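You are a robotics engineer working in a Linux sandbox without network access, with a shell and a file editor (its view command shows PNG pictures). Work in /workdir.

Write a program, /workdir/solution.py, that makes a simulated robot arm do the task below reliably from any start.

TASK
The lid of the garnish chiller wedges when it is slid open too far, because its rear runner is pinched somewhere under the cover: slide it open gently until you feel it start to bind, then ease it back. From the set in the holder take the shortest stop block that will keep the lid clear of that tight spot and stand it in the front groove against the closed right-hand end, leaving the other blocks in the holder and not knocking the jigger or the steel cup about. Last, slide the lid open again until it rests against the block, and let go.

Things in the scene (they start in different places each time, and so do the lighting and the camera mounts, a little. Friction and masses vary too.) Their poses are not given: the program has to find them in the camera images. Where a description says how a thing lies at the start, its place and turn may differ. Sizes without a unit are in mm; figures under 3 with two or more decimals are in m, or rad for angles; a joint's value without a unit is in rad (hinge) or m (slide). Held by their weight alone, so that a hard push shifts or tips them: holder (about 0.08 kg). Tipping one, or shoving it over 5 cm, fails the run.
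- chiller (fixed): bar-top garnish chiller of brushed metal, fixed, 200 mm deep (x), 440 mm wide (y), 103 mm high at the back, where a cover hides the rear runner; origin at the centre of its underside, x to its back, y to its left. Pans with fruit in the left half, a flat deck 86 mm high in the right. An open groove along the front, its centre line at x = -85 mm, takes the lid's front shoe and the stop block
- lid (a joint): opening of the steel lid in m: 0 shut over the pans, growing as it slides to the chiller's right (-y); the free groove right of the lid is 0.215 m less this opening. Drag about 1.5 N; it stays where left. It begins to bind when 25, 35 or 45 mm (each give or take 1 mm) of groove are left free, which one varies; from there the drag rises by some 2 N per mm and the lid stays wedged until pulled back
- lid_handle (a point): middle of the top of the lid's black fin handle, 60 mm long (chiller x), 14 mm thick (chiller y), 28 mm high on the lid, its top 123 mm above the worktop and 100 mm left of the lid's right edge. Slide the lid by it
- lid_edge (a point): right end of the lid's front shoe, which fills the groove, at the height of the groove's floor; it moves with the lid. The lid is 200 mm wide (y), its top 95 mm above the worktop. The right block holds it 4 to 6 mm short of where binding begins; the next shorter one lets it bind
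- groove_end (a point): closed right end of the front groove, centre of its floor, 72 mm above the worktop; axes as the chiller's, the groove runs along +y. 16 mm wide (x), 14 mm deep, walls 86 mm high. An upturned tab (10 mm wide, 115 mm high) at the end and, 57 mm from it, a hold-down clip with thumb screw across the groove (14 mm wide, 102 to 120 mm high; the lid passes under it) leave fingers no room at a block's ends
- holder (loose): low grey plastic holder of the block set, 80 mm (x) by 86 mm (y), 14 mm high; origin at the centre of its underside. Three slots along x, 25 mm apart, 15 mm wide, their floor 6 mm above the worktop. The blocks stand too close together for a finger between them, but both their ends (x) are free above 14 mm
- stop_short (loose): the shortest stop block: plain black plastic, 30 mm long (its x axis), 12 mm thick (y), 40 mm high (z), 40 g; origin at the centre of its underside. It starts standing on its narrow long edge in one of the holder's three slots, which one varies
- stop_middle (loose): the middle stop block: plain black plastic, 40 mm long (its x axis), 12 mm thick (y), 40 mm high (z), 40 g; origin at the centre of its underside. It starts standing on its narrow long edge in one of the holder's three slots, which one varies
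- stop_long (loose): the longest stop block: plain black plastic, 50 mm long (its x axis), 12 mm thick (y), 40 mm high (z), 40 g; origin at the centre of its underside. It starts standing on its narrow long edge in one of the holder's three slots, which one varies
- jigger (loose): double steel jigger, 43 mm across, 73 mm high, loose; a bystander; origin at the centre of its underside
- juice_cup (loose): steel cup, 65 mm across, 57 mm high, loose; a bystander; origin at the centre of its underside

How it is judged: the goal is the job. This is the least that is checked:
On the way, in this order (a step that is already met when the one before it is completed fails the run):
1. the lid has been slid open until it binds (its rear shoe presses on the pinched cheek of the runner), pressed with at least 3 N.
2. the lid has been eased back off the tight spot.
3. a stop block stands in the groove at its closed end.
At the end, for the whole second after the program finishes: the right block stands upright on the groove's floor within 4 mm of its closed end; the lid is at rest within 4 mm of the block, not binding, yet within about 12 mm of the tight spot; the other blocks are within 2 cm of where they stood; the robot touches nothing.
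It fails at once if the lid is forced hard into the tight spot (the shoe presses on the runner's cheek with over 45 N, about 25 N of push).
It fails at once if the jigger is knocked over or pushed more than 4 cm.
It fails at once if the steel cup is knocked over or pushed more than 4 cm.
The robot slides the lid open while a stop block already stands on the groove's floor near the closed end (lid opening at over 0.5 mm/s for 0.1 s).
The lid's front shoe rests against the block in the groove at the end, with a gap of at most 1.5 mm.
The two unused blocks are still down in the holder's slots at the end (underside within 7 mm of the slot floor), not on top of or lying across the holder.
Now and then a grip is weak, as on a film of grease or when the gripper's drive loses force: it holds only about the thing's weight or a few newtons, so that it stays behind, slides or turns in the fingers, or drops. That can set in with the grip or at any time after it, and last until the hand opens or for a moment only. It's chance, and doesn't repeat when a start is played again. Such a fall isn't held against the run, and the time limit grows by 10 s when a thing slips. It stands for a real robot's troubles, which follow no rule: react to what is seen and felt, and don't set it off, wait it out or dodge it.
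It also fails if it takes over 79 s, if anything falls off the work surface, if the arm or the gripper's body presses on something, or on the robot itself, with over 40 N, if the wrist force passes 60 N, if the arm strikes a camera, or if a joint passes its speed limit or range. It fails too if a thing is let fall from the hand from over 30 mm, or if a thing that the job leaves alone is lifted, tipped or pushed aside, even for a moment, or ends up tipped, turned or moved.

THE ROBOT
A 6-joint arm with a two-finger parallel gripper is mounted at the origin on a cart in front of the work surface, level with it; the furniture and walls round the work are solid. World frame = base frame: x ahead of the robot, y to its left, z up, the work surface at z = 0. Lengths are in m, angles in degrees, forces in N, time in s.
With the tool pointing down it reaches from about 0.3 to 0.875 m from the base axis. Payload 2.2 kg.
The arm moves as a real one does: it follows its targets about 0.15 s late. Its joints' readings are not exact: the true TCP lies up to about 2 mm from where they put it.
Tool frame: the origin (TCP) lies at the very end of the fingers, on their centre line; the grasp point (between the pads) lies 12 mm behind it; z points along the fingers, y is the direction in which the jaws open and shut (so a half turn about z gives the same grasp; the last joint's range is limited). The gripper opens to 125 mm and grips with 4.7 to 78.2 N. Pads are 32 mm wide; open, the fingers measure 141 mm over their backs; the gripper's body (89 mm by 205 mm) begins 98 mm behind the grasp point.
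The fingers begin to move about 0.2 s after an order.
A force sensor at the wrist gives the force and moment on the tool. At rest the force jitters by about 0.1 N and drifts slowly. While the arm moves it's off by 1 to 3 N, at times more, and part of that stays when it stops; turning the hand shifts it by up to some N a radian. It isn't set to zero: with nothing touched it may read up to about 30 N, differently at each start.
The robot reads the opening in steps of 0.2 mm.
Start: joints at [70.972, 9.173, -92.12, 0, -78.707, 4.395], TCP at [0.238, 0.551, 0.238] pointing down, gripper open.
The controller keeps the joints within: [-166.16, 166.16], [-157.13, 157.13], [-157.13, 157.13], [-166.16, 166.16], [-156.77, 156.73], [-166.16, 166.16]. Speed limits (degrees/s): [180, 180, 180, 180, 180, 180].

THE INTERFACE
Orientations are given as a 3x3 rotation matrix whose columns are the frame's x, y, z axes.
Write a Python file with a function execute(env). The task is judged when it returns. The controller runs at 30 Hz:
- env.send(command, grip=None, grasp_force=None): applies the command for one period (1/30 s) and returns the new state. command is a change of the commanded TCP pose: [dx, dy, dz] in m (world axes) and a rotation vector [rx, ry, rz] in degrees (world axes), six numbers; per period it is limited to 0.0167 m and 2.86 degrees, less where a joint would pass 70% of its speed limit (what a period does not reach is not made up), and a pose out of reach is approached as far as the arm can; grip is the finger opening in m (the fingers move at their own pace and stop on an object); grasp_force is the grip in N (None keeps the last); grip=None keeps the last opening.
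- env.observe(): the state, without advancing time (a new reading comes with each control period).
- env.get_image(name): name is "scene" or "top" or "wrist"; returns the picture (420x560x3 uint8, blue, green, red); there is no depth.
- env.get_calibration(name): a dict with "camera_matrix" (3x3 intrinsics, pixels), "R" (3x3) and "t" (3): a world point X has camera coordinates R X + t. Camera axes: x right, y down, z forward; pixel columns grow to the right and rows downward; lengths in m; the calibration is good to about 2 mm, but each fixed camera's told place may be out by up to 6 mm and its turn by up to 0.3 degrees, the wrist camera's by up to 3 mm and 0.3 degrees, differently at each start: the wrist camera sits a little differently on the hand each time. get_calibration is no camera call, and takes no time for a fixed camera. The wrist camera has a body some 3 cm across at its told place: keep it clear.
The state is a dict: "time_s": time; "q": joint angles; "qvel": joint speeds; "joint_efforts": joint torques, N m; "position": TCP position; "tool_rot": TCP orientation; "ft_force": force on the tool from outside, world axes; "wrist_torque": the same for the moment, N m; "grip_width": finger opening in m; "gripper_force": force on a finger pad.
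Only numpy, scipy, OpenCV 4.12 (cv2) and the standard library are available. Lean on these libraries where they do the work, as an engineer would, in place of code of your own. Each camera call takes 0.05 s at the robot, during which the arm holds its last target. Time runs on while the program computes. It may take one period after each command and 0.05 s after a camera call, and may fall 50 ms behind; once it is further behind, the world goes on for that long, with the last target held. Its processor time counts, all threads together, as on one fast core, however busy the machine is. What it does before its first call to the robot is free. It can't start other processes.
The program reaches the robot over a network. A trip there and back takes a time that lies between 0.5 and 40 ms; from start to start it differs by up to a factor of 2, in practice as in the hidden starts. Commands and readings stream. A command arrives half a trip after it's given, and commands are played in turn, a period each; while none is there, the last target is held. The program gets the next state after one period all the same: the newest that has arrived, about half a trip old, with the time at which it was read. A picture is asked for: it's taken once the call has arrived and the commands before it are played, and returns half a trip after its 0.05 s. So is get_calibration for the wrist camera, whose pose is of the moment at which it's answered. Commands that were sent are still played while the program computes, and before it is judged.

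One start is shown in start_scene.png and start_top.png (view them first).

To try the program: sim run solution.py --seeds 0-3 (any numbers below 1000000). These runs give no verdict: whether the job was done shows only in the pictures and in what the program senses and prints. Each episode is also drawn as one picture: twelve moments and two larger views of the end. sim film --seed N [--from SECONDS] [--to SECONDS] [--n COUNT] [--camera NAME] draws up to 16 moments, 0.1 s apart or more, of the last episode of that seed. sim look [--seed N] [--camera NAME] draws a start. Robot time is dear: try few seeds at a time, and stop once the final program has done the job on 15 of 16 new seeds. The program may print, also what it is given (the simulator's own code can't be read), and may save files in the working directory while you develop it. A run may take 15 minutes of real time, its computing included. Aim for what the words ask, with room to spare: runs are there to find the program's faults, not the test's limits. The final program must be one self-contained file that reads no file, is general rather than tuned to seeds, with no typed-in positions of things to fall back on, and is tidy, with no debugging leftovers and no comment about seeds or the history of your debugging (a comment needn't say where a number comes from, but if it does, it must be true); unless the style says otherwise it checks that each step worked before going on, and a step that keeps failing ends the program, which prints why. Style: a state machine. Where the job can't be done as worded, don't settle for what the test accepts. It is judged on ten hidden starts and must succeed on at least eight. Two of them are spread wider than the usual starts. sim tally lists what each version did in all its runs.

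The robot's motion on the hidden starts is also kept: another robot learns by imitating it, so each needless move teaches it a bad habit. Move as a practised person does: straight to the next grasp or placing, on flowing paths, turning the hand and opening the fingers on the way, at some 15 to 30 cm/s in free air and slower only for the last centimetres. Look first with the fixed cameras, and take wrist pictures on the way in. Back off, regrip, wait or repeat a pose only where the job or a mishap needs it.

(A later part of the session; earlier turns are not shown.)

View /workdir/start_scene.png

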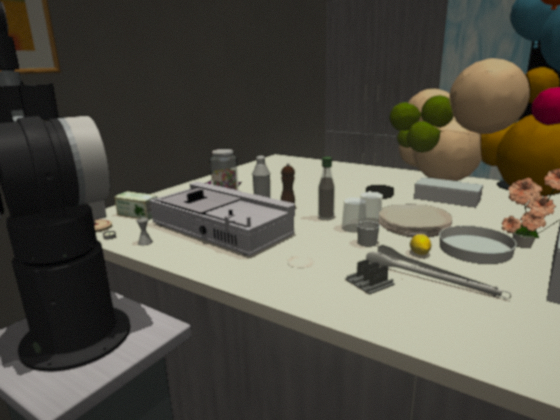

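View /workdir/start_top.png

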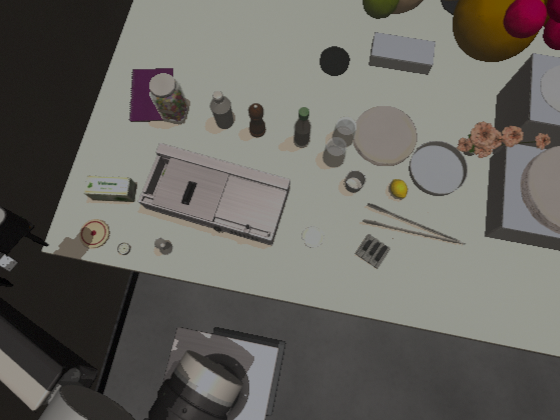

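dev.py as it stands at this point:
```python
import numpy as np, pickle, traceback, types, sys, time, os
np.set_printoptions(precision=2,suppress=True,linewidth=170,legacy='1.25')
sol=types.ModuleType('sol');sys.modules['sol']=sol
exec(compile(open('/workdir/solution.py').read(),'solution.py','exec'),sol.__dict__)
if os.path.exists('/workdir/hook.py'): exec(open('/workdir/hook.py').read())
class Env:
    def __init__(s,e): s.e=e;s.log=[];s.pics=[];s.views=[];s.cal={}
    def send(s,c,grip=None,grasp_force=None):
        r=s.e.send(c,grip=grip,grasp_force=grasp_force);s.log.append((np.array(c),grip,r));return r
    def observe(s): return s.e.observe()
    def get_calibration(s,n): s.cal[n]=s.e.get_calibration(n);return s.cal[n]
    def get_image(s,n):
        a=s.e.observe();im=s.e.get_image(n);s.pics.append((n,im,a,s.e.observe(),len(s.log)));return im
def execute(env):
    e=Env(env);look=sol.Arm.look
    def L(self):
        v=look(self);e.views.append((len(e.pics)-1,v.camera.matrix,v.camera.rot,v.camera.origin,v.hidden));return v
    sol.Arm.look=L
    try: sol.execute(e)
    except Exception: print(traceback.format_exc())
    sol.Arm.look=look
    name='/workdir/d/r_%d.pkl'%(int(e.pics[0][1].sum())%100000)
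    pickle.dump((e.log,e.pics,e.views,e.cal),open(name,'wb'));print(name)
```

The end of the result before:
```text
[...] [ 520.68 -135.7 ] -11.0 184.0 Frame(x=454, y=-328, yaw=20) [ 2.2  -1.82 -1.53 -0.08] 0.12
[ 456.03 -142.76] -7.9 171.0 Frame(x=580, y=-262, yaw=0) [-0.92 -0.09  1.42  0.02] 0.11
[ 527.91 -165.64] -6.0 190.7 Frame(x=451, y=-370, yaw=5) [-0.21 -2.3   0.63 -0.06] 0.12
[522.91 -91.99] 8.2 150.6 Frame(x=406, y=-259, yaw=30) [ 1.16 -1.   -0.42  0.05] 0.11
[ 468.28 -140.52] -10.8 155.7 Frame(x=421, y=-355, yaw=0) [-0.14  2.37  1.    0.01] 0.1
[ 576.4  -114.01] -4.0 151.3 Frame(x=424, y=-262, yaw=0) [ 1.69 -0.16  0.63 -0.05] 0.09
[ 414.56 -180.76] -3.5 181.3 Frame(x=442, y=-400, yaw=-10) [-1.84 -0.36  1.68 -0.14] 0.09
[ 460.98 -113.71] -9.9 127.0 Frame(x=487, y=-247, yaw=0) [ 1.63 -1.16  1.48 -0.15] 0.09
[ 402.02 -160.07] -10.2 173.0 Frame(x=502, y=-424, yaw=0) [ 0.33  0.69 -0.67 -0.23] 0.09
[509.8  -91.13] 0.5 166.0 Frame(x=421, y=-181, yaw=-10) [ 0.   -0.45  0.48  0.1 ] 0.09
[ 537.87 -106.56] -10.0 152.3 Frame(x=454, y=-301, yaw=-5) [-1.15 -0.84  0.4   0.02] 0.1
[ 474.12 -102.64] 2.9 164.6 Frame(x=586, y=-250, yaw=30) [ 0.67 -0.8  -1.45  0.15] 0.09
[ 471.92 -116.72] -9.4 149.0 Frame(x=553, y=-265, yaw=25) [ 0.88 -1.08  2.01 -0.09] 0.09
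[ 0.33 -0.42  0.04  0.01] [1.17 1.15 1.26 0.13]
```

```bash
cd /workdir; sim run dev.py --seeds 0
```

```text
seed 0: ran (29.26 s, 0.1 s of it while the program computed)
  peaks (forces smoothed over 0.04 s; joint_speed as a share of its limit): {'wrist_N': 11.31, 'joint_speed': 0.51}
  printed:
      0.0 s  survey
       Frame(x=533.4263554513107, y=-214.01237839170395, yaw=-11.816950930613192) 139.63883397472213 Frame(x=415, y=-268, yaw=-15) [  67.56  -13.25 -205.43]
      0.2 s  take_handle
       handle [-4.06  0.77  0.6 ] 0.9435483870967742
      4.8 s  feel_bind
       bind 27.009547242467097 24.185842178191166 1.9076478139091715
      8.3 s  ease_back
      9.2 s  pick_block
       handle [-0.71 -1.25 -0.37] 1.0
       screw [-1.34  1.64] 0.0
       bind 27.009547242467097 30
       blocks 0.9653465346534653 {30: (array([ -0.68, -26.25]), -16.118416502340466), 50: (array([ 2.61, -1.29]), -15.928605926252303), 40: (array([-0.15, 23.64]), -16.527570806764764)}
       blocks 0.9285714285714286 {30: (array([0.17, 0.81]), -16.860738977984223), 50: (array([0.83, 0.89]), -16.666660811976417), 40: (array([0.3 , 2.79]), -17.159061126849068)}
     13.5 s  stand_block
       deck 1.6455659837206156
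     16.8 s  regrip_block
       block [-1.09 -0.84] 2.092324439306438 0.8636363636363636
       screw [0.49 0.96] 1.0
     19.1 s  insert_block
       screw [0.28 0.03] 1.0
       floor True -0.804079931099011 [-0.12 -0.19]
       end True 2.71657231207357
     22.8 s  take_handle
       handle [-1.33 -1.73 -0.01] 0.916030534351145
     25.8 s  slide_to_block
       block True 0.5024017753689236
    /workdir/d/r_45590.pkl
seed 0 drawn, picture: /workdir/pics/film_28_0.png
1 run
```

View /workdir/pics/film_28_0.png

```bash
cd /workdir; cat > show.py <<'E'
import pickle,sys,cv2,numpy as np
log,pics,views,cal=pickle.load(open(f'd/r_{sys.argv[1]}.pkl','rb'))
im=[]
for n,i,a,b,k in pics[2:]:
    i=((i/255.)**.65*255).astype(np.uint8)
    v=(b['position']-a['position'])*1e3
    cv2.putText(i,f"{a['time_s']:.3f} {b['time_s']:.3f} z{b['position'][2]*1e3:.0f} d{v.round(1)}",(5,410),0,.5,(255,255,255));im.append(i)
while len(im)%3: im.append(im[0]*0)
cv2.imwrite('m.png',np.vstack([np.hstack(im[i:i+3]) for i in range(0,len(im),3)]))
E
python3 show.py 45590
cat > tr.py <<'E'
import pickle,sys,numpy as np
np.set_printoptions(precision=1,suppress=True,linewidth=170,floatmode='fixed',sign=' ')
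log,pics,views,cal=pickle.load(open(f'd/r_{sys.argv[1]}.pkl','rb'))
p=np.array([238,551,238.]);a,b=map(float,sys.argv[2:4]);st=int(sys.argv[4]) if len(sys.argv)>4 else 1
for i,(c,g,s) in enumerate(log):
    p=p+c[:3]*1e3
    if a<=s['time_s']<=b and i%st==0: print(f"{s['time_s']:.3f}",p,s['position']*1e3,(s['position']*1e3-p),s['tool_rot'].T@s['ft_force'],f"{s['grip_width']*1e3:.1f} {s['gripper_force']:.1f}",g)
E
python3 tr.py 45590 3.6 9.3 2; python3 tr.py 45590 15.6 16.9;python3 tr.py 45590 20.2 22.6; python3 tr.py 45590 27 28.6
```

View /workdir/m.png

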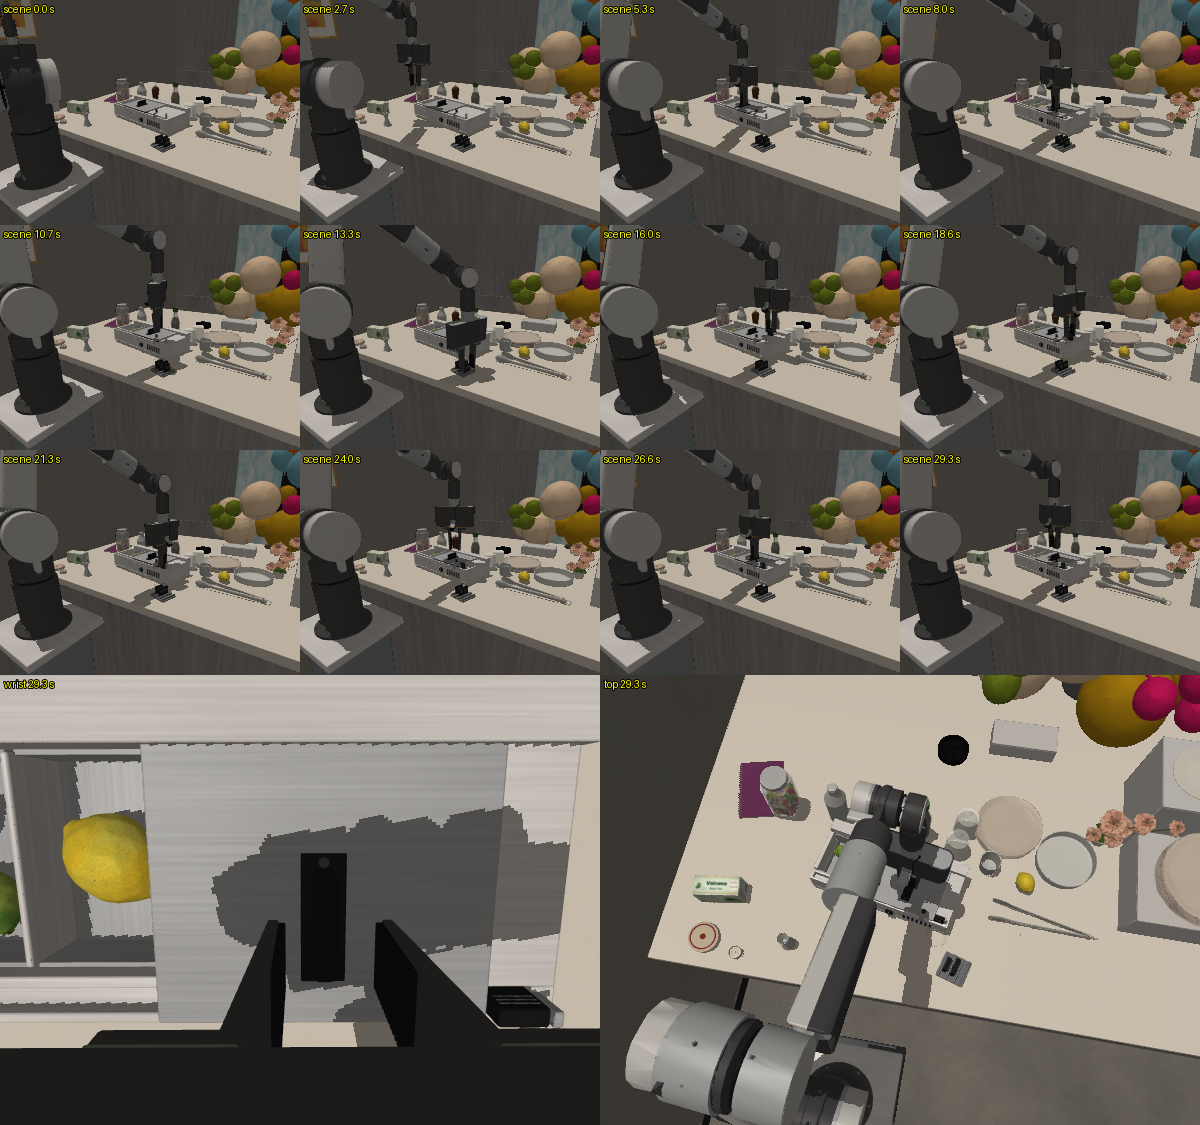

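```text
3.650 [ 636.7    9.6  147.3] [ 635.7   10.8  155.2] [-1.0  1.2  7.9] [ 9.2 -1.8 13.1] 40.0 0.0 0.04
3.783 [ 636.6    9.5  144.3] [ 638.2    9.8  150.0] [ 1.5  0.3  5.7] [ 9.8 -2.1 12.2] 40.0 0.0 0.04
3.850 [ 636.4    9.4  141.7] [ 638.2    9.7  148.3] [ 1.8  0.3  6.6] [ 9.4 -2.3 12.4] 40.0 0.0 0.04
3.917 [ 636.1    9.4  139.2] [ 638.2    9.6  146.3] [ 2.1  0.3  7.1] [ 9.5 -2.5 12.9] 40.0 0.0 0.04
3.983 [ 635.0    9.5  135.4] [ 637.8    9.5  143.7] [ 2.9 -0.0  8.4] [ 8.9 -2.4 12.0] 40.0 0.0 0.04
4.050 [ 633.5    9.7  130.4] [ 637.1    9.3  140.6] [ 3.6 -0.4 10.2] [ 9.5 -2.3 12.2] 40.0 0.0 0.04
4.117 [ 632.3   10.0  124.9] [ 636.1    9.3  136.7] [ 3.9 -0.6 11.8] [ 9.9 -1.8 12.0] 40.0 0.0 0.04
4.183 [ 631.7   10.1  119.4] [ 634.7    9.2  131.9] [ 3.0 -0.9 12.5] [ 9.7 -1.4 12.3] 40.0 0.0 0.04
4.250 [ 631.7   10.2  114.1] [ 633.2    9.0  126.3] [ 1.6 -1.1 12.2] [ 9.3 -1.6 12.0] 40.0 0.0 0.04
4.317 [ 631.6   10.3  109.4] [ 632.4    9.0  120.8] [ 0.8 -1.3 11.4] [ 9.2 -2.4 12.7] 40.0 0.0 0.04
4.383 [ 631.6   10.4  105.8] [ 632.1    9.0  115.5] [ 0.5 -1.4  9.7] [ 8.1 -2.7 12.9] 40.0 0.0 0.04
4.450 [ 631.7   10.6  103.7] [ 631.9    9.0  110.8] [ 0.2 -1.5  7.1] [ 9.5 -2.9 13.4] 40.0 0.0 0.0
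4.517 [ 631.7   10.6  103.4] [ 631.7    9.0  107.0] [ 0.0 -1.6  3.6] [ 9.3 -2.4 13.5] 40.0 0.0 0.0
4.583 [ 631.7   10.6  103.4] [ 631.6    9.1  104.8] [-0.1 -1.5  1.4] [ 9.4 -2.2 13.3] 40.0 0.0 0.0
4.650 [ 631.7   10.6  103.4] [ 631.9    9.4  104.2] [ 0.2 -1.2  0.8] [ 9.3 -2.5 13.0] 38.0 0.0 0.0
4.717 [ 631.7   10.6  103.4] [ 632.4    9.7  104.3] [ 0.7 -0.9  0.9] [ 9.2 -2.3 12.4] 25.0 0.0 0.0
4.783 [ 631.7   10.6  103.4] [ 632.6    9.9  104.4] [ 0.9 -0.7  1.0] [ 9.1 -2.5 11.7] 14.0 18.0 0.0
4.850 [ 631.7   10.6  103.4] [ 632.6    9.9  104.4] [ 0.9 -0.7  1.0] [ 9.2 -2.1 11.9] 14.0 18.0 0.0
4.917 [ 631.5    9.5  103.4] [ 632.6    9.9  104.4] [ 1.1  0.4  1.0] [ 9.4 -1.9 11.8] 14.0 18.0 0.0
4.983 [ 630.9    6.6  103.4] [ 632.6    9.9  104.4] [ 1.7  3.4  1.0] [ 9.5 -2.3 10.9] 14.0 18.0 0.0
5.050 [ 630.0    2.0  103.4] [ 632.6    9.9  104.4] [ 2.6  7.9  1.0] [ 9.0 -3.7  8.2] 14.0 18.0 0.0
5.117 [628.8  -4.0 103.4] [ 632.3    8.7  104.4] [  3.5  12.6   1.0] [ 8.6 -5.8  7.7] 14.0 18.0 0.0
5.183 [627.4 -10.9 103.4] [ 631.4    4.1  104.4] [  4.0  15.0   1.0] [ 9.5 -3.7  7.5] 14.0 18.0 0.0
5.250 [625.9 -18.6 103.4] [630.2  -2.1 104.4] [  4.4  16.6   1.0] [ 9.7 -3.2  6.3] 14.0 18.0 0.0
5.317 [624.3 -26.8 103.4] [628.9  -8.9 104.3] [  4.6  17.8   1.0] [ 9.8 -4.6  7.9] 14.0 18.0 0.0
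5.383 [622.6 -35.1 103.4] [627.4 -16.5 104.4] [  4.8  18.6   1.0] [ 9.2 -4.9  7.2] 14.0 18.0 0.0
5.450 [621.0 -43.2 103.4] [625.8 -24.5 104.4] [  4.8  18.7   1.0] [ 9.1 -4.3  6.8] 14.0 18.0 0.0
5.517 [619.5 -50.9 103.4] [624.2 -32.7 104.4] [  4.8  18.2   1.0] [ 8.8 -3.4  6.0] 14.0 18.0 0.0
5.583 [618.1 -57.9 103.4] [622.6 -40.8 104.3] [  4.5  17.0   0.9] [ 9.1 -4.1  6.6] 14.0 18.0 0.0
5.650 [616.9 -63.8 103.4] [621.1 -48.7 104.4] [  4.2  15.1   1.0] [ 9.1 -4.0  6.4] 14.0 18.0 0.0
5.717 [616.0 -68.4 103.4] [619.7 -55.9 104.4] [  3.7  12.4   1.0] [10.3 -2.7  6.3] 14.0 18.0 0.0
5.783 [615.3 -71.7 103.4] [618.5 -62.0 104.3] [ 3.2  9.7  1.0] [10.3 -2.7  6.5] 14.0 18.0 0.0
5.850 [615.0 -73.6 103.4] [617.5 -67.0 104.3] [ 2.5  6.6  1.0] [10.2 -3.2  7.2] 14.0 18.0 0.0
5.917 [614.8 -74.5 103.4] [616.8 -70.6 104.3] [ 2.0  3.9  1.0] [10.4 -3.1  6.6] 14.0 18.0 0.0
5.983 [614.6 -75.4 103.4] [616.4 -72.9 104.3] [ 1.8  2.5  1.0] [10.2 -3.6  6.7] 14.0 18.0 0.0
6.050 [614.4 -76.3 103.4] [616.1 -74.2 104.3] [ 1.7  2.1  0.9] [10.0 -3.9  7.0] 14.0 18.0 0.0
6.117 [614.2 -77.2 103.4] [615.9 -75.2 104.3] [ 1.7  2.0  1.0] [ 9.9 -4.1  7.3] 14.0 18.0 0.0
6.183 [614.1 -78.2 103.4] [615.7 -76.2 104.4] [ 1.7  2.0  1.0] [ 9.9 -3.9  6.8] 14.0 18.0 0.0
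6.250 [613.9 -79.1 103.4] [615.6 -77.0 104.3] [ 1.7  2.0  0.9] [ 9.8 -3.8  7.1] 14.0 18.0 0.0
6.317 [613.7 -80.0 103.4] [615.4 -78.0 104.3] [ 1.7  2.0  0.9] [ 9.9 -3.7  6.9] 14.0 18.0 0.0
6.383 [613.5 -80.9 103.4] [615.2 -78.9 104.4] [ 1.7  2.0  1.0] [10.1 -3.9  7.2] 14.0 18.0 0.0
6.450 [613.3 -81.8 103.4] [615.0 -79.8 104.4] [ 1.7  2.0  1.0] [10.0 -4.1  7.2] 14.0 18.0 0.0
6.517 [613.2 -82.7 103.4] [614.9 -80.7 104.4] [ 1.7  2.0  1.0] [ 9.7 -3.6  7.3] 14.0 18.0 0.0
6.583 [613.0 -83.6 103.4] [614.7 -81.6 104.3] [ 1.7  2.0  1.0] [ 9.9 -3.8  7.1] 14.0 18.0 0.0
6.650 [612.8 -84.6 103.4] [614.5 -82.5 104.3] [ 1.7  2.0  0.9] [10.3 -3.9  7.3] 14.0 18.0 0.0
6.717 [612.6 -85.5 103.4] [614.3 -83.5 104.3] [ 1.7  2.0  0.9] [10.3 -3.8  6.9] 14.0 18.0 0.0
6.783 [612.4 -86.4 103.4] [614.1 -84.4 104.3] [ 1.7  2.0  1.0] [ 9.9 -3.9  7.3] 14.0 18.0 0.0
6.850 [612.3 -87.3 103.4] [613.9 -85.3 104.3] [ 1.7  2.0  0.9] [10.5 -4.0  6.8] 14.0 18.0 0.0
6.917 [612.1 -88.2 103.4] [613.8 -86.2 104.4] [ 1.7  2.0  1.0] [ 9.7 -4.0  6.9] 14.0 18.0 0.0
6.983 [611.9 -89.1 103.4] [613.6 -87.2 104.4] [ 1.7  2.0  1.0] [10.2 -4.1  7.0] 14.0 18.0 0.0
7.050 [611.7 -90.1 103.4] [613.4 -88.0 104.3] [ 1.7  2.0  0.9] [10.4 -3.7  7.0] 14.0 18.0 0.0
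7.117 [611.5 -91.0 103.4] [613.2 -89.0 104.3] [ 1.7  2.0  1.0] [10.1 -4.2  6.8] 14.0 18.0 0.0
7.183 [611.3 -91.9 103.4] [613.1 -89.9 104.3] [ 1.7  2.0  1.0] [10.1 -4.2  6.7] 14.0 18.0 0.0
7.250 [611.2 -92.8 103.4] [612.9 -90.9 104.3] [ 1.7  1.9  0.9] [10.3 -4.2  7.4] 14.0 18.0 0.0
7.317 [611.0 -93.7 103.4] [612.7 -91.8 104.3] [ 1.7  2.0  1.0] [10.7 -4.1  7.1] 14.0 18.0 0.0
7.383 [610.8 -94.6 103.4] [612.5 -92.7 104.3] [ 1.7  2.0  0.9] [10.5 -3.9  6.9] 14.0 18.0 0.0
7.450 [610.6 -95.5 103.4] [612.3 -93.6 104.4] [ 1.7  1.9  1.0] [10.3 -4.2  6.9] 14.0 18.0 0.0
7.517 [610.4 -96.5 103.4] [612.1 -94.5 104.3] [ 1.7  2.0  1.0] [10.5 -4.0  7.0] 14.0 18.0 0.0
7.583 [610.3 -97.4 103.4] [612.0 -95.4 104.3] [ 1.7  2.0  0.9] [10.8 -4.1  7.1] 14.0 18.0 0.0
7.650 [610.1 -98.3 103.4] [611.8 -96.3 104.3] [ 1.7  2.0  1.0] [10.3 -3.8  7.0] 14.0 18.0 0.0
7.717 [609.9 -99.2 103.4] [611.6 -97.3 104.3] [ 1.7  2.0  0.9] [10.5 -4.3  7.1] 14.0 18.0 0.0
7.783 [ 609.7 -100.1  103.4] [611.4 -98.2 104.3] [ 1.7  2.0  1.0] [10.6 -4.4  7.2] 14.0 18.0 0.0
7.850 [ 609.5 -101.0  103.4] [611.2 -99.1 104.3] [ 1.7  2.0  0.9] [10.6 -4.1  6.9] 14.0 18.0 0.0
7.917 [ 609.3 -102.0  103.4] [ 611.1 -100.0  104.3] [ 1.7  1.9  0.9] [10.2 -4.7  6.6] 14.0 18.0 0.0
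7.983 [ 609.2 -102.9  103.4] [ 610.9 -100.9  104.3] [ 1.7  2.0  1.0] [10.2 -3.7  7.1] 14.0 18.0 0.0
8.050 [ 609.0 -103.8  103.4] [ 610.8 -101.5  104.3] [ 1.8  2.3  0.9] [10.3 -5.5  7.0] 14.0 18.0 0.0
8.117 [ 608.8 -104.7  103.4] [ 610.7 -102.0  104.3] [ 1.9  2.7  0.9] [10.0 -6.7  6.6] 14.0 18.0 0.0
8.183 [ 608.6 -105.6  103.4] [ 610.6 -102.5  104.3] [ 2.0  3.1  1.0] [10.1 -7.8  6.6] 14.0 18.0 0.0
8.250 [ 608.4 -106.5  103.4] [ 610.5 -102.9  104.3] [ 2.1  3.6  1.0] [10.1 -8.6  6.4] 14.0 18.0 0.0
8.317 [ 608.3 -107.5  103.4] [ 610.4 -103.3  104.3] [ 2.2  4.1  0.9] [ 9.9 -9.8  6.3] 14.0 18.0 0.0
8.383 [ 609.4 -101.9  103.4] [ 610.4 -103.6  104.3] [ 1.0 -1.7  0.9] [  9.7 -10.7   6.3] 14.0 18.0 0.0
8.450 [609.8 -99.9 103.4] [ 610.4 -103.6  104.3] [ 0.6 -3.8  0.9] [ 9.9 -7.7  6.5] 14.0 18.0 0.0
8.517 [610.4 -96.9 103.4] [ 610.3 -103.6  104.3] [-0.0 -6.7  0.9] [10.2 -3.7  7.7] 14.0 18.0 0.0
8.583 [611.1 -93.2 103.4] [ 610.4 -103.4  104.3] [ -0.7 -10.3   0.9] [ 10.9   1.1   9.3] 14.0 18.0 0.0
8.650 [611.9 -89.1 103.4] [ 610.8 -101.5  104.4] [ -1.1 -12.4   1.0] [ 11.2   3.2   9.9] 14.0 18.0 0.0
8.717 [612.7 -84.9 103.4] [611.8 -96.5 104.3] [ -0.9 -11.6   1.0] [11.9 -0.5  8.7] 14.0 18.0 0.0
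8.783 [613.5 -81.0 103.4] [612.7 -91.8 104.3] [ -0.8 -10.9   0.9] [13.2 -0.9  8.2] 14.0 18.0 0.0
8.850 [614.2 -77.6 103.4] [613.5 -87.5 104.3] [-0.7 -9.9  0.9] [11.5 -0.7  7.1] 14.0 18.0 0.0
8.917 [614.7 -75.0 103.4] [614.4 -83.1 104.4] [-0.3 -8.0  1.0] [11.6 -0.9  5.4] 14.0 18.0 0.0
8.983 [615.0 -73.6 103.4] [615.1 -79.5 104.3] [ 0.1 -5.9  0.9] [11.6 -0.6  5.2] 14.0 18.0 0.04
9.050 [615.0 -73.4 103.4] [615.6 -76.7 104.3] [ 0.6 -3.3  0.9] [11.2 -0.5  5.5] 14.0 18.0 0.04
9.117 [615.0 -73.4 103.4] [616.0 -75.0 104.3] [ 1.0 -1.6  1.0] [11.4 -0.9  5.5] 14.0 18.0 0.04
9.183 [615.0 -73.4 103.4] [614.1 -73.1 102.7] [-0.9  0.3 -0.6] [ 9.1 -1.9 12.7] 21.5 0.0 0.04
9.250 [615.1 -73.5 105.5] [613.1 -72.6 101.6] [-2.0  0.9 -3.8] [ 8.7 -2.5 13.4] 34.5 0.0 0.04
15.600 [ 588.2 -208.9  150.6] [ 576.7 -214.1  159.6] [-11.4  -5.2   9.0] [10.6 -2.5 12.1] 29.9 18.0 0.0
15.633 [ 589.7 -208.1  147.9] [ 579.2 -212.6  158.0] [-10.6  -4.5  10.0] [ 9.7 -2.6 12.2] 29.9 18.0 0.0
15.667 [ 591.0 -207.5  145.1] [ 581.7 -211.3  156.0] [-9.3 -3.8 10.9] [10.8 -3.2 13.1] 29.9 18.0 0.0
15.700 [ 591.9 -207.1  142.1] [ 584.0 -210.2  153.9] [-7.9 -3.1 11.7] [ 9.8 -2.8 12.4] 29.9 18.0 0.0
15.733 [ 592.5 -206.8  139.1] [ 585.9 -209.2  151.4] [-6.5 -2.4 12.3] [10.8 -3.4 12.1] 29.9 18.0 0.0
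15.767 [ 592.7 -206.7  136.0] [ 587.6 -208.5  148.8] [-5.1 -1.7 12.8] [10.1 -2.8 12.5] 29.9 18.0 0.0
15.800 [ 592.7 -206.7  132.9] [ 588.9 -207.8  146.1] [-3.7 -1.0 13.2] [ 9.8 -3.4 12.5] 29.9 18.0 0.0
15.833 [ 592.7 -206.7  129.8] [ 590.0 -207.2  143.2] [-2.7 -0.5 13.4] [10.1 -3.4 12.9] 29.9 18.0 0.0
15.867 [ 592.7 -206.7  126.8] [ 590.9 -206.9  140.4] [-1.8 -0.2 13.7] [ 9.3 -3.6 13.8] 29.9 18.0 0.0
15.900 [ 592.7 -206.7  123.8] [ 592.1 -207.0  137.9] [-0.6 -0.3 14.1] [10.0 -2.8 13.4] 29.9 18.0 0.0
15.933 [ 592.7 -206.7  120.8] [ 593.1 -207.2  135.5] [ 0.5 -0.5 14.6] [10.0 -2.4 13.0] 29.9 18.0 0.0
15.967 [ 592.7 -206.7  117.9] [ 593.7 -207.3  132.8] [ 1.0 -0.6 14.8] [ 9.6 -2.8 12.8] 29.9 18.0 0.0
16.000 [ 592.7 -206.7  115.1] [ 593.8 -207.3  129.7] [ 1.1 -0.6 14.7] [ 9.4 -2.4 11.8] 29.9 18.0 0.0
16.033 [ 592.7 -206.7  112.3] [ 593.6 -207.3  126.5] [ 1.0 -0.5 14.2] [10.0 -2.3 12.5] 29.9 18.0 0.0
16.067 [ 592.7 -206.7  109.9] [ 593.3 -207.2  123.2] [ 0.6 -0.5 13.4] [ 9.9 -1.9 12.8] 29.9 18.0 0.0
16.100 [ 592.7 -206.7  107.7] [ 593.1 -207.2  120.1] [ 0.5 -0.4 12.4] [ 9.8 -2.4 13.1] 29.9 18.0 0.0
16.133 [ 592.7 -206.7  105.8] [ 593.0 -207.1  117.1] [ 0.3 -0.4 11.3] [ 9.6 -2.4 13.7] 29.9 18.0 0.0
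16.167 [ 592.7 -206.7  104.3] [ 592.9 -207.1  114.3] [ 0.2 -0.3 10.0] [ 9.2 -1.9 13.2] 29.9 18.0 0.0
16.200 [ 592.7 -206.7  103.2] [ 592.8 -207.1  111.7] [ 0.2 -0.3  8.5] [ 9.3 -1.9 14.0] 29.9 18.0 0.0
16.233 [ 592.7 -206.7  102.5] [ 592.7 -207.1  109.4] [ 0.1 -0.3  7.0] [ 9.4 -2.2 13.9] 29.9 18.0 0.0
16.267 [ 592.7 -206.7  102.0] [ 592.7 -207.1  107.5] [ 0.1 -0.3  5.5] [ 9.6 -1.8 13.4] 29.9 18.0 0.0
16.300 [ 592.7 -206.7  101.5] [ 592.7 -207.1  105.9] [ 0.0 -0.3  4.3] [ 9.5 -1.8 13.7] 29.9 18.0 0.0
16.333 [ 592.7 -206.7  101.1] [ 592.7 -207.0  104.7] [ 0.0 -0.3  3.6] [ 9.4 -2.3 13.3] 29.9 18.0 0.0
16.367 [ 592.7 -206.7  100.6] [ 592.8 -207.1  103.8] [ 0.1 -0.3  3.2] [ 9.2 -1.7 13.3] 29.9 18.0 0.0
16.400 [ 592.7 -206.7  100.1] [ 592.9 -207.1  103.2] [ 0.3 -0.4  3.0] [ 8.7 -1.9 13.0] 29.9 18.0 0.0
16.433 [ 592.7 -206.7   99.7] [ 593.2 -207.2  102.7] [ 0.5 -0.4  3.0] [ 8.9 -1.6 12.9] 29.9 18.0 0.0
16.467 [ 592.7 -206.7   99.2] [ 593.4 -207.2  102.7] [ 0.7 -0.5  3.5] [ 7.8 -2.3 11.5] 29.9 18.0 0.0
16.500 [ 592.7 -206.7   98.7] [ 593.5 -207.3  102.6] [ 0.8 -0.5  3.9] [ 8.1 -3.0  7.6] 29.9 18.0 0.0
16.533 [ 592.7 -206.7  103.1] [ 593.5 -207.3  102.6] [ 0.8 -0.5 -0.5] [ 7.1 -3.2  4.9] 29.9 18.0 0.05
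16.567 [ 592.7 -206.7  103.1] [ 593.5 -207.3  102.6] [ 0.9 -0.5 -0.5] [ 7.1 -3.4  4.2] 29.9 18.0 0.05
16.600 [ 592.7 -206.7  103.1] [ 593.5 -207.3  102.6] [ 0.8 -0.5 -0.5] [ 7.1 -3.1  4.2] 29.9 18.0 0.05
16.633 [ 592.7 -206.7  103.1] [ 593.5 -207.3  102.6] [ 0.9 -0.5 -0.5] [ 7.2 -3.0  5.0] 29.9 18.0 0.05
16.667 [ 592.7 -206.7  103.1] [ 593.5 -207.3  102.7] [ 0.9 -0.5 -0.4] [ 7.4 -2.9  6.5] 29.9 18.0 0.05
16.700 [ 592.7 -206.7  103.1] [ 593.5 -207.3  102.7] [ 0.8 -0.5 -0.4] [ 7.9 -2.7  8.0] 29.9 18.0 0.05
16.733 [ 592.7 -206.7  103.1] [ 593.9 -207.2  102.5] [ 1.2 -0.5 -0.6] [10.2 -3.2 12.3] 31.9 0.0 0.05
16.767 [ 592.7 -206.7  103.1] [ 593.5 -207.2  102.2] [ 0.9 -0.4 -0.9] [ 8.8 -2.3 12.4] 37.4 0.0 0.05
16.800 [ 592.7 -206.7  103.1] [ 593.2 -207.1  102.0] [ 0.5 -0.3 -1.1] [ 9.5 -2.5 13.1] 43.5 0.0 0.05
16.833 [ 592.6 -206.8  103.2] [ 593.0 -207.0  102.1] [ 0.4 -0.3 -1.1] [ 8.7 -2.6 12.8] 46.9 0.0 0.05
16.867 [ 592.6 -206.8  103.2] [ 593.2 -207.2  102.3] [ 0.6 -0.4 -0.9] [ 9.9 -2.1 12.4] 48.5 0.0 0.05
16.900 [ 592.6 -206.8  103.3] [ 593.3 -207.1  102.5] [ 0.7 -0.4 -0.8] [10.0 -2.6 12.2] 49.2 0.0 0.05
20.225 [ 535.5 -191.3  114.2] [ 536.7 -191.9  115.1] [ 1.2 -0.5  0.8] [  7.7   0.6  12.9] 12.0 18.0 0.0
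20.258 [ 535.6 -191.3  114.1] [ 536.6 -191.9  114.9] [ 1.0 -0.6  0.8] [  7.7   1.0  12.8] 12.0 18.0 0.0
20.292 [ 535.6 -191.3  113.7] [ 536.5 -191.9  114.8] [ 0.9 -0.5  1.1] [  7.6   0.9  12.9] 12.0 18.0 0.0
20.325 [ 535.7 -191.3  113.0] [ 536.4 -191.8  114.7] [ 0.7 -0.5  1.7] [  7.7   1.0  13.0] 12.0 18.0 0.0
20.358 [ 535.7 -191.3  112.2] [ 536.4 -191.8  114.6] [ 0.7 -0.5  2.4] [  7.7   0.6  12.9] 12.0 18.0 0.0
20.392 [ 535.8 -191.3  111.3] [ 536.5 -191.9  114.6] [ 0.7 -0.5  3.2] [  7.7   0.9  12.6] 12.0 18.0 0.0
20.425 [ 535.8 -191.3  110.4] [ 536.7 -191.9  114.4] [ 0.9 -0.5  4.0] [  7.6   0.9  12.9] 12.0 18.0 0.0
20.458 [ 535.8 -191.3  109.3] [ 536.9 -192.0  114.2] [ 1.1 -0.6  4.8] [  7.7   0.7  12.6] 12.0 18.0 0.0
20.492 [ 535.8 -191.3  108.3] [ 537.0 -192.0  113.6] [ 1.2 -0.6  5.3] [  7.5   0.7  12.6] 12.0 18.0 0.0
20.525 [ 535.8 -191.3  107.2] [ 537.1 -192.0  112.9] [ 1.3 -0.7  5.7] [  7.2   1.0  12.4] 12.0 18.0 0.0
20.558 [ 535.8 -191.3  106.1] [ 536.9 -192.0  111.8] [ 1.1 -0.6  5.7] [  7.8   1.0  12.8] 12.0 18.0 0.0
20.592 [ 535.8 -191.3  105.0] [ 536.7 -191.9  110.6] [ 0.9 -0.6  5.6] [  7.7   1.5  13.1] 12.0 18.0 0.0
20.625 [ 535.8 -191.3  103.9] [ 536.5 -191.9  109.4] [ 0.7 -0.5  5.5] [  7.5   1.1  13.3] 12.0 18.0 0.0
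20.658 [ 535.8 -191.3  102.8] [ 536.4 -191.8  108.2] [ 0.6 -0.5  5.4] [  7.4   1.0  13.4] 12.0 18.0 0.0
20.692 [ 535.8 -191.3  101.7] [ 536.3 -191.8  107.0] [ 0.5 -0.5  5.3] [  7.8   1.4  13.2] 12.0 18.0 0.0
20.725 [ 535.8 -191.3  100.7] [ 536.3 -191.8  105.9] [ 0.4 -0.5  5.1] [  7.6   0.5  13.7] 12.0 18.0 0.0
20.758 [ 535.8 -191.3   99.8] [ 536.3 -191.8  104.8] [ 0.5 -0.5  5.0] [  7.6   0.5  13.5] 12.0 18.0 0.0
20.792 [ 535.8 -191.3   98.9] [ 536.2 -191.8  103.7] [ 0.4 -0.4  4.8] [  7.3   0.7  12.9] 12.0 18.0 0.0
20.825 [ 535.8 -191.3   98.0] [ 536.2 -191.8  102.6] [ 0.4 -0.4  4.6] [  7.3   0.5  12.9] 12.0 18.0 0.0
20.858 [ 535.8 -191.3   97.3] [ 536.2 -191.8  101.6] [ 0.4 -0.4  4.2] [  7.4   1.1  12.7] 12.0 18.0 0.0
20.892 [ 535.8 -191.3   96.7] [ 536.2 -191.8  100.6] [ 0.4 -0.4  3.9] [  7.2   1.1  13.0] 12.0 18.0 0.0
20.925 [ 535.8 -191.3   96.1] [ 536.2 -191.8   99.7] [ 0.4 -0.4  3.6] [  7.3   0.5  13.5] 12.0 18.0 0.0
20.958 [ 535.8 -191.3   95.7] [ 536.2 -191.8   98.9] [ 0.4 -0.4  3.2] [  7.5   1.0  13.0] 12.0 18.0 0.0
20.992 [ 535.8 -191.3   95.2] [ 536.2 -191.8   98.1] [ 0.3 -0.4  2.9] [  7.3   0.8  12.9] 12.0 18.0 0.0
21.025 [ 535.8 -191.3   94.7] [ 536.2 -191.8   97.5] [ 0.4 -0.4  2.7] [  7.8   0.6  12.9] 12.0 18.0 0.0
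21.058 [ 535.8 -191.3   94.3] [ 536.2 -191.8   96.9] [ 0.4 -0.4  2.6] [  7.4   0.8  12.9] 12.0 18.0 0.0
21.092 [ 535.8 -191.3   93.8] [ 536.2 -191.8   96.4] [ 0.4 -0.5  2.6] [  7.6   1.2  12.9] 12.0 18.0 0.0
21.125 [ 535.8 -191.3   93.3] [ 536.3 -191.9   96.0] [ 0.5 -0.5  2.6] [  7.8   1.0  12.7] 12.0 18.0 0.0
21.158 [ 535.8 -191.3   92.9] [ 536.3 -191.9   95.5] [ 0.5 -0.6  2.6] [  7.6   1.1  12.7] 12.0 18.0 0.0
21.192 [ 535.8 -191.3   92.4] [ 536.4 -191.9   95.1] [ 0.6 -0.6  2.7] [  7.6   1.1  12.5] 12.0 18.0 0.0
21.225 [ 535.8 -191.3   91.9] [ 536.4 -191.9   94.6] [ 0.6 -0.6  2.7] [  7.5   1.5  12.7] 12.0 18.0 0.0
21.258 [ 535.8 -191.3   91.5] [ 536.4 -191.9   94.1] [ 0.6 -0.6  2.7] [  7.6   1.3  12.6] 12.0 18.0 0.0
21.292 [ 535.8 -191.3   91.0] [ 536.4 -191.9   93.7] [ 0.5 -0.6  2.6] [  8.1   0.9  13.0] 12.0 18.0 0.0
21.325 [ 535.8 -191.3   90.5] [ 536.3 -191.9   93.2] [ 0.5 -0.6  2.6] [  7.6   0.9  12.9] 12.0 18.0 0.0
21.358 [ 535.8 -191.3   90.1] [ 536.3 -191.9   92.7] [ 0.5 -0.6  2.6] [  7.8   0.8  12.4] 12.0 18.0 0.0
21.392 [ 535.8 -191.3   89.6] [ 536.3 -191.9   92.2] [ 0.5 -0.6  2.6] [  7.9   0.6  12.7] 12.0 18.0 0.0
21.425 [ 535.8 -191.3   89.1] [ 536.3 -191.9   91.7] [ 0.5 -0.6  2.6] [  8.0   1.0  12.8] 12.0 18.0 0.0
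21.458 [ 535.8 -191.3   88.7] [ 536.3 -191.9   91.3] [ 0.5 -0.6  2.6] [  7.9   0.7  13.0] 12.0 18.0 0.0
21.492 [ 535.8 -191.3   88.2] [ 536.6 -192.0   91.2] [ 0.8 -0.6  3.0] [ 7.9 -0.1 12.1] 12.0 18.0 0.0
21.525 [ 535.8 -191.3   87.7] [ 536.7 -192.0   91.2] [ 0.9 -0.7  3.4] [ 8.3 -0.0  8.8] 12.0 18.0 0.0
21.558 [ 535.8 -191.3   87.3] [ 536.8 -192.1   91.2] [ 1.0 -0.7  3.9] [ 8.7 -0.9  4.2] 12.0 18.0 0.0
21.592 [ 535.8 -191.3   90.6] [ 536.8 -192.1   91.2] [ 1.0 -0.7  0.6] [ 8.9 -1.5  1.6] 12.0 18.0 0.0
21.625 [ 535.8 -191.3   91.0] [ 536.8 -192.0   91.2] [ 1.0 -0.7  0.2] [ 9.0 -1.9  0.5] 12.0 18.0 0.0
21.658 [ 535.8 -191.3   91.1] [ 536.8 -192.1   91.2] [ 1.0 -0.7  0.0] [ 9.1 -1.8  0.9] 12.0 18.0 0.0
21.692 [ 535.8 -191.3   91.1] [ 536.8 -192.1   91.2] [ 1.0 -0.7  0.0] [ 9.0 -1.8  1.2] 12.0 18.0 0.0
21.725 [ 535.8 -191.3   91.1] [ 536.8 -192.1   91.2] [ 1.0 -0.7  0.0] [ 8.9 -1.4  2.4] 12.0 18.0 0.0
21.758 [ 535.8 -191.3   91.1] [ 536.8 -192.0   91.2] [ 0.9 -0.7  0.0] [ 8.8 -1.1  4.3] 12.0 18.0 0.0
21.792 [ 535.8 -191.3   91.1] [ 536.8 -192.0   91.2] [ 1.0 -0.7  0.0] [ 8.7 -0.6  5.3] 12.0 18.0 0.0
21.825 [ 535.8 -191.4   91.1] [ 536.8 -192.0   91.2] [ 1.0 -0.6  0.1] [ 8.5 -0.3  6.0] 12.0 18.0 0.0
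21.858 [ 535.8 -191.6   91.1] [ 536.8 -192.1   91.2] [ 1.0 -0.5  0.0] [ 8.3 -0.3  6.3] 12.0 18.0 0.0
21.892 [ 535.7 -191.8   91.1] [ 536.8 -192.0   91.2] [ 1.1 -0.2  0.1] [ 8.5 -0.4  6.6] 12.0 18.0 0.0
21.925 [ 535.7 -192.2   91.1] [ 536.8 -192.1   91.2] [ 1.1  0.1  0.1] [ 8.5 -0.2  6.5] 12.0 18.0 0.0
21.958 [ 535.6 -192.5   91.1] [ 536.8 -192.0   91.2] [ 1.2  0.5  0.1] [ 8.6  0.0  6.5] 12.0 18.0 0.0
21.992 [ 535.5 -192.8   91.1] [ 536.8 -192.0   91.2] [ 1.2  0.8  0.1] [ 8.6  0.0  6.4] 12.0 18.0 0.0
22.025 [ 535.5 -193.1   91.1] [ 536.7 -192.1   91.2] [ 1.3  1.1  0.1] [ 9.4  0.0  6.3] 12.0 18.0 0.0
22.058 [ 535.4 -193.5   91.1] [ 536.7 -192.1   91.2] [ 1.4  1.4  0.1] [ 10.2   0.1   6.2] 12.0 18.0 0.0
22.092 [ 535.3 -193.8   91.1] [ 536.7 -192.1   91.2] [ 1.4  1.7  0.1] [ 10.9   0.2   6.0] 12.0 18.0 0.0
22.125 [ 535.3 -194.1   91.1] [ 536.7 -192.1   91.2] [ 1.5  2.0  0.1] [ 11.7   0.2   5.9] 12.0 18.0 0.0
22.158 [ 535.2 -194.5   91.1] [ 536.8 -192.1   91.2] [ 1.6  2.3  0.1] [ 12.6   0.1   5.8] 12.0 18.0 0.0
22.192 [ 535.1 -194.8   91.1] [ 536.7 -192.1   91.2] [ 1.6  2.6  0.1] [ 13.1   0.4   5.7] 12.0 18.0 0.0
22.225 [ 535.8 -191.6   91.1] [ 536.7 -192.2   91.2] [ 1.0 -0.5  0.1] [ 13.7   0.3   5.8] 12.0 18.0 0.04
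22.258 [ 535.8 -191.6   91.1] [ 536.7 -192.4   91.2] [ 0.9 -0.8  0.1] [ 12.6   0.5   5.2] 12.0 18.0 0.04
22.292 [ 535.8 -191.6   91.1] [ 536.7 -192.6   91.2] [ 0.9 -1.0  0.1] [ 12.0   0.6   5.4] 12.0 18.0 0.04
22.325 [ 535.8 -191.6   91.1] [ 536.7 -192.6   91.2] [ 0.9 -1.0  0.1] [ 11.9   0.6   5.8] 12.0 18.0 0.04
22.358 [ 535.8 -191.6   91.1] [ 536.7 -192.6   91.2] [ 0.9 -1.0  0.1] [ 11.5   0.4   6.1] 12.0 18.0 0.04
22.392 [ 535.8 -191.6   91.1] [ 536.7 -192.6   91.2] [ 0.9 -1.0  0.1] [ 10.8   0.5   6.2] 12.0 18.0 0.04
22.425 [ 535.8 -191.6   91.1] [ 536.7 -193.1   91.0] [ 0.9 -1.4 -0.1] [  7.1   2.1  11.5] 14.0 0.0 0.04
22.458 [ 535.8 -191.6   91.1] [ 535.7 -193.1   90.3] [-0.0 -1.5 -0.8] [ 8.4 -0.1 12.7] 19.5 0.0 0.04
22.492 [ 535.8 -191.6   91.7] [ 535.3 -193.1   90.0] [-0.5 -1.5 -1.8] [  7.1   0.1  13.8] 27.0 0.0 0.04
22.525 [ 535.9 -191.6   93.4] [ 535.4 -192.9   90.2] [-0.5 -1.4 -3.3] [  8.0   0.1  13.0] 33.5 0.0 0.04
22.558 [ 536.0 -191.5   96.0] [ 536.0 -192.9   90.7] [ 0.1 -1.4 -5.3] [  7.8   1.6  12.1] 36.8 0.0 0.04
22.592 [ 536.0 -191.5   99.4] [ 536.0 -193.0   91.2] [-0.0 -1.5 -8.3] [  7.4   1.7  11.8] 38.4 0.0 0.04
27.017 [611.1 -96.2 102.4] [612.0 -96.2 103.3] [ 1.0 -0.0  0.9] [  7.9 -10.3   5.7] 14.0 18.0 0.04
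27.050 [611.1 -96.2 102.4] [612.0 -96.2 103.3] [ 1.0 -0.0  0.9] [  7.7 -10.1   5.0] 14.0 18.0 0.04
27.083 [611.1 -96.2 102.4] [612.0 -96.2 103.3] [ 0.9 -0.0  0.9] [ 7.9 -9.4  5.3] 14.0 18.0 0.04
27.117 [611.1 -96.2 102.4] [612.1 -96.2 103.3] [ 1.0 -0.0  1.0] [ 8.0 -9.6  5.6] 14.0 18.0 0.04
27.150 [611.1 -96.2 102.4] [612.0 -96.2 103.3] [ 1.0  0.0  1.0] [ 8.0 -8.8  5.3] 14.0 18.0 0.04
27.183 [611.1 -96.2 102.4] [612.0 -97.0 103.1] [ 0.9 -0.8  0.7] [ 9.7 -2.0 11.0] 16.0 0.0 0.04
27.217 [611.1 -96.2 102.4] [611.4 -98.0 102.3] [ 0.3 -1.8 -0.1] [ 9.0 -2.9 12.9] 21.5 0.0 0.04
27.250 [611.1 -96.2 102.9] [610.6 -98.8 101.7] [-0.5 -2.7 -1.2] [ 9.5 -0.0 13.8] 29.0 0.0 0.04
27.283 [611.2 -96.1 104.4] [610.2 -98.4 101.6] [-0.9 -2.3 -2.8] [ 8.6 -1.6 13.5] 34.5 0.0 0.04
27.317 [611.3 -95.9 106.8] [610.7 -97.7 101.9] [-0.6 -1.7 -4.9] [ 9.4 -4.0 13.2] 37.2 0.0 0.04
27.350 [611.4 -95.8 109.9] [611.2 -97.7 102.3] [-0.2 -1.8 -7.6] [ 9.9 -3.2 12.7] 38.6 0.0 0.04
27.383 [611.4 -95.7 113.5] [610.9 -98.0 102.6] [ -0.6  -2.2 -11.0] [10.2 -2.0 13.4] 39.4 0.0 0.04
27.417 [611.5 -95.6 117.7] [609.7 -97.9 103.2] [ -1.9  -2.2 -14.5] [ 8.7 -1.7 13.6] 39.6 0.0 0.04
27.450 [611.6 -95.5 122.2] [608.7 -97.4 104.7] [ -2.9  -1.9 -17.6] [ 8.7 -2.2 13.8] 39.8 0.0 0.04
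27.483 [611.6 -95.5 127.0] [608.5 -97.0 107.3] [ -3.1  -1.5 -19.7] [ 8.3 -2.9 13.6] 40.0 0.0 0.04
27.517 [611.6 -95.5 131.9] [609.0 -96.8 111.1] [ -2.6  -1.3 -20.8] [ 9.6 -3.5 13.2] 40.0 0.0 0.04
27.550 [611.6 -95.5 136.8] [610.0 -96.7 115.7] [ -1.6  -1.2 -21.1] [ 9.6 -3.1 14.2] 40.0 0.0 0.04
27.583 [611.6 -95.5 141.6] [610.9 -96.6 120.7] [ -0.7  -1.1 -20.9] [ 9.4 -3.1 12.7] 40.0 0.0 0.04
27.617 [611.6 -95.5 146.1] [611.6 -96.4 125.9] [  0.0  -0.9 -20.3] [ 9.7 -2.8 11.7] 40.0 0.0 0.04
27.650 [611.6 -95.5 150.3] [612.1 -96.3 131.1] [  0.5  -0.8 -19.2] [ 9.0 -2.1 11.8] 40.0 0.0 0.04
27.683 [611.6 -95.5 154.0] [612.5 -96.2 136.1] [  0.9  -0.7 -17.9] [ 8.9 -1.9 13.7] 40.0 0.0 0.04
27.717 [611.6 -95.5 157.0] [612.7 -96.2 141.0] [  1.1  -0.6 -16.1] [ 8.9 -3.0 12.6] 40.0 0.0 0.04
27.750 [611.6 -95.5 159.4] [612.9 -96.1 145.5] [  1.3  -0.6 -13.9] [ 8.9 -2.3 11.2] 40.0 0.0 0.04
27.783 [611.6 -95.5 160.9] [613.0 -96.1 149.6] [  1.4  -0.5 -11.3] [ 8.8 -3.5 11.3] 40.0 0.0 0.04
27.817 [611.5 -95.5 161.4] [613.1 -96.0 153.3] [ 1.6 -0.5 -8.1] [ 9.5 -2.9 11.4] 40.0 0.0 0.04
27.850 [611.5 -95.5 161.4] [613.3 -96.0 156.4] [ 1.8 -0.5 -5.1] [ 8.5 -2.1 11.4] 40.0 0.0 0.04
27.883 [611.4 -95.6 161.4] [613.3 -96.1 158.7] [ 1.9 -0.5 -2.7] [ 9.4 -2.0 11.7] 40.0 0.0 0.04
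27.917 [611.3 -95.6 161.4] [613.3 -96.1 160.3] [ 2.0 -0.5 -1.1] [10.0 -1.9 11.7] 40.0 0.0 0.04
27.950 [611.2 -95.6 161.4] [613.0 -96.1 161.1] [ 1.8 -0.5 -0.3] [ 9.4 -2.0 11.6] 40.0 0.0 0.04
```

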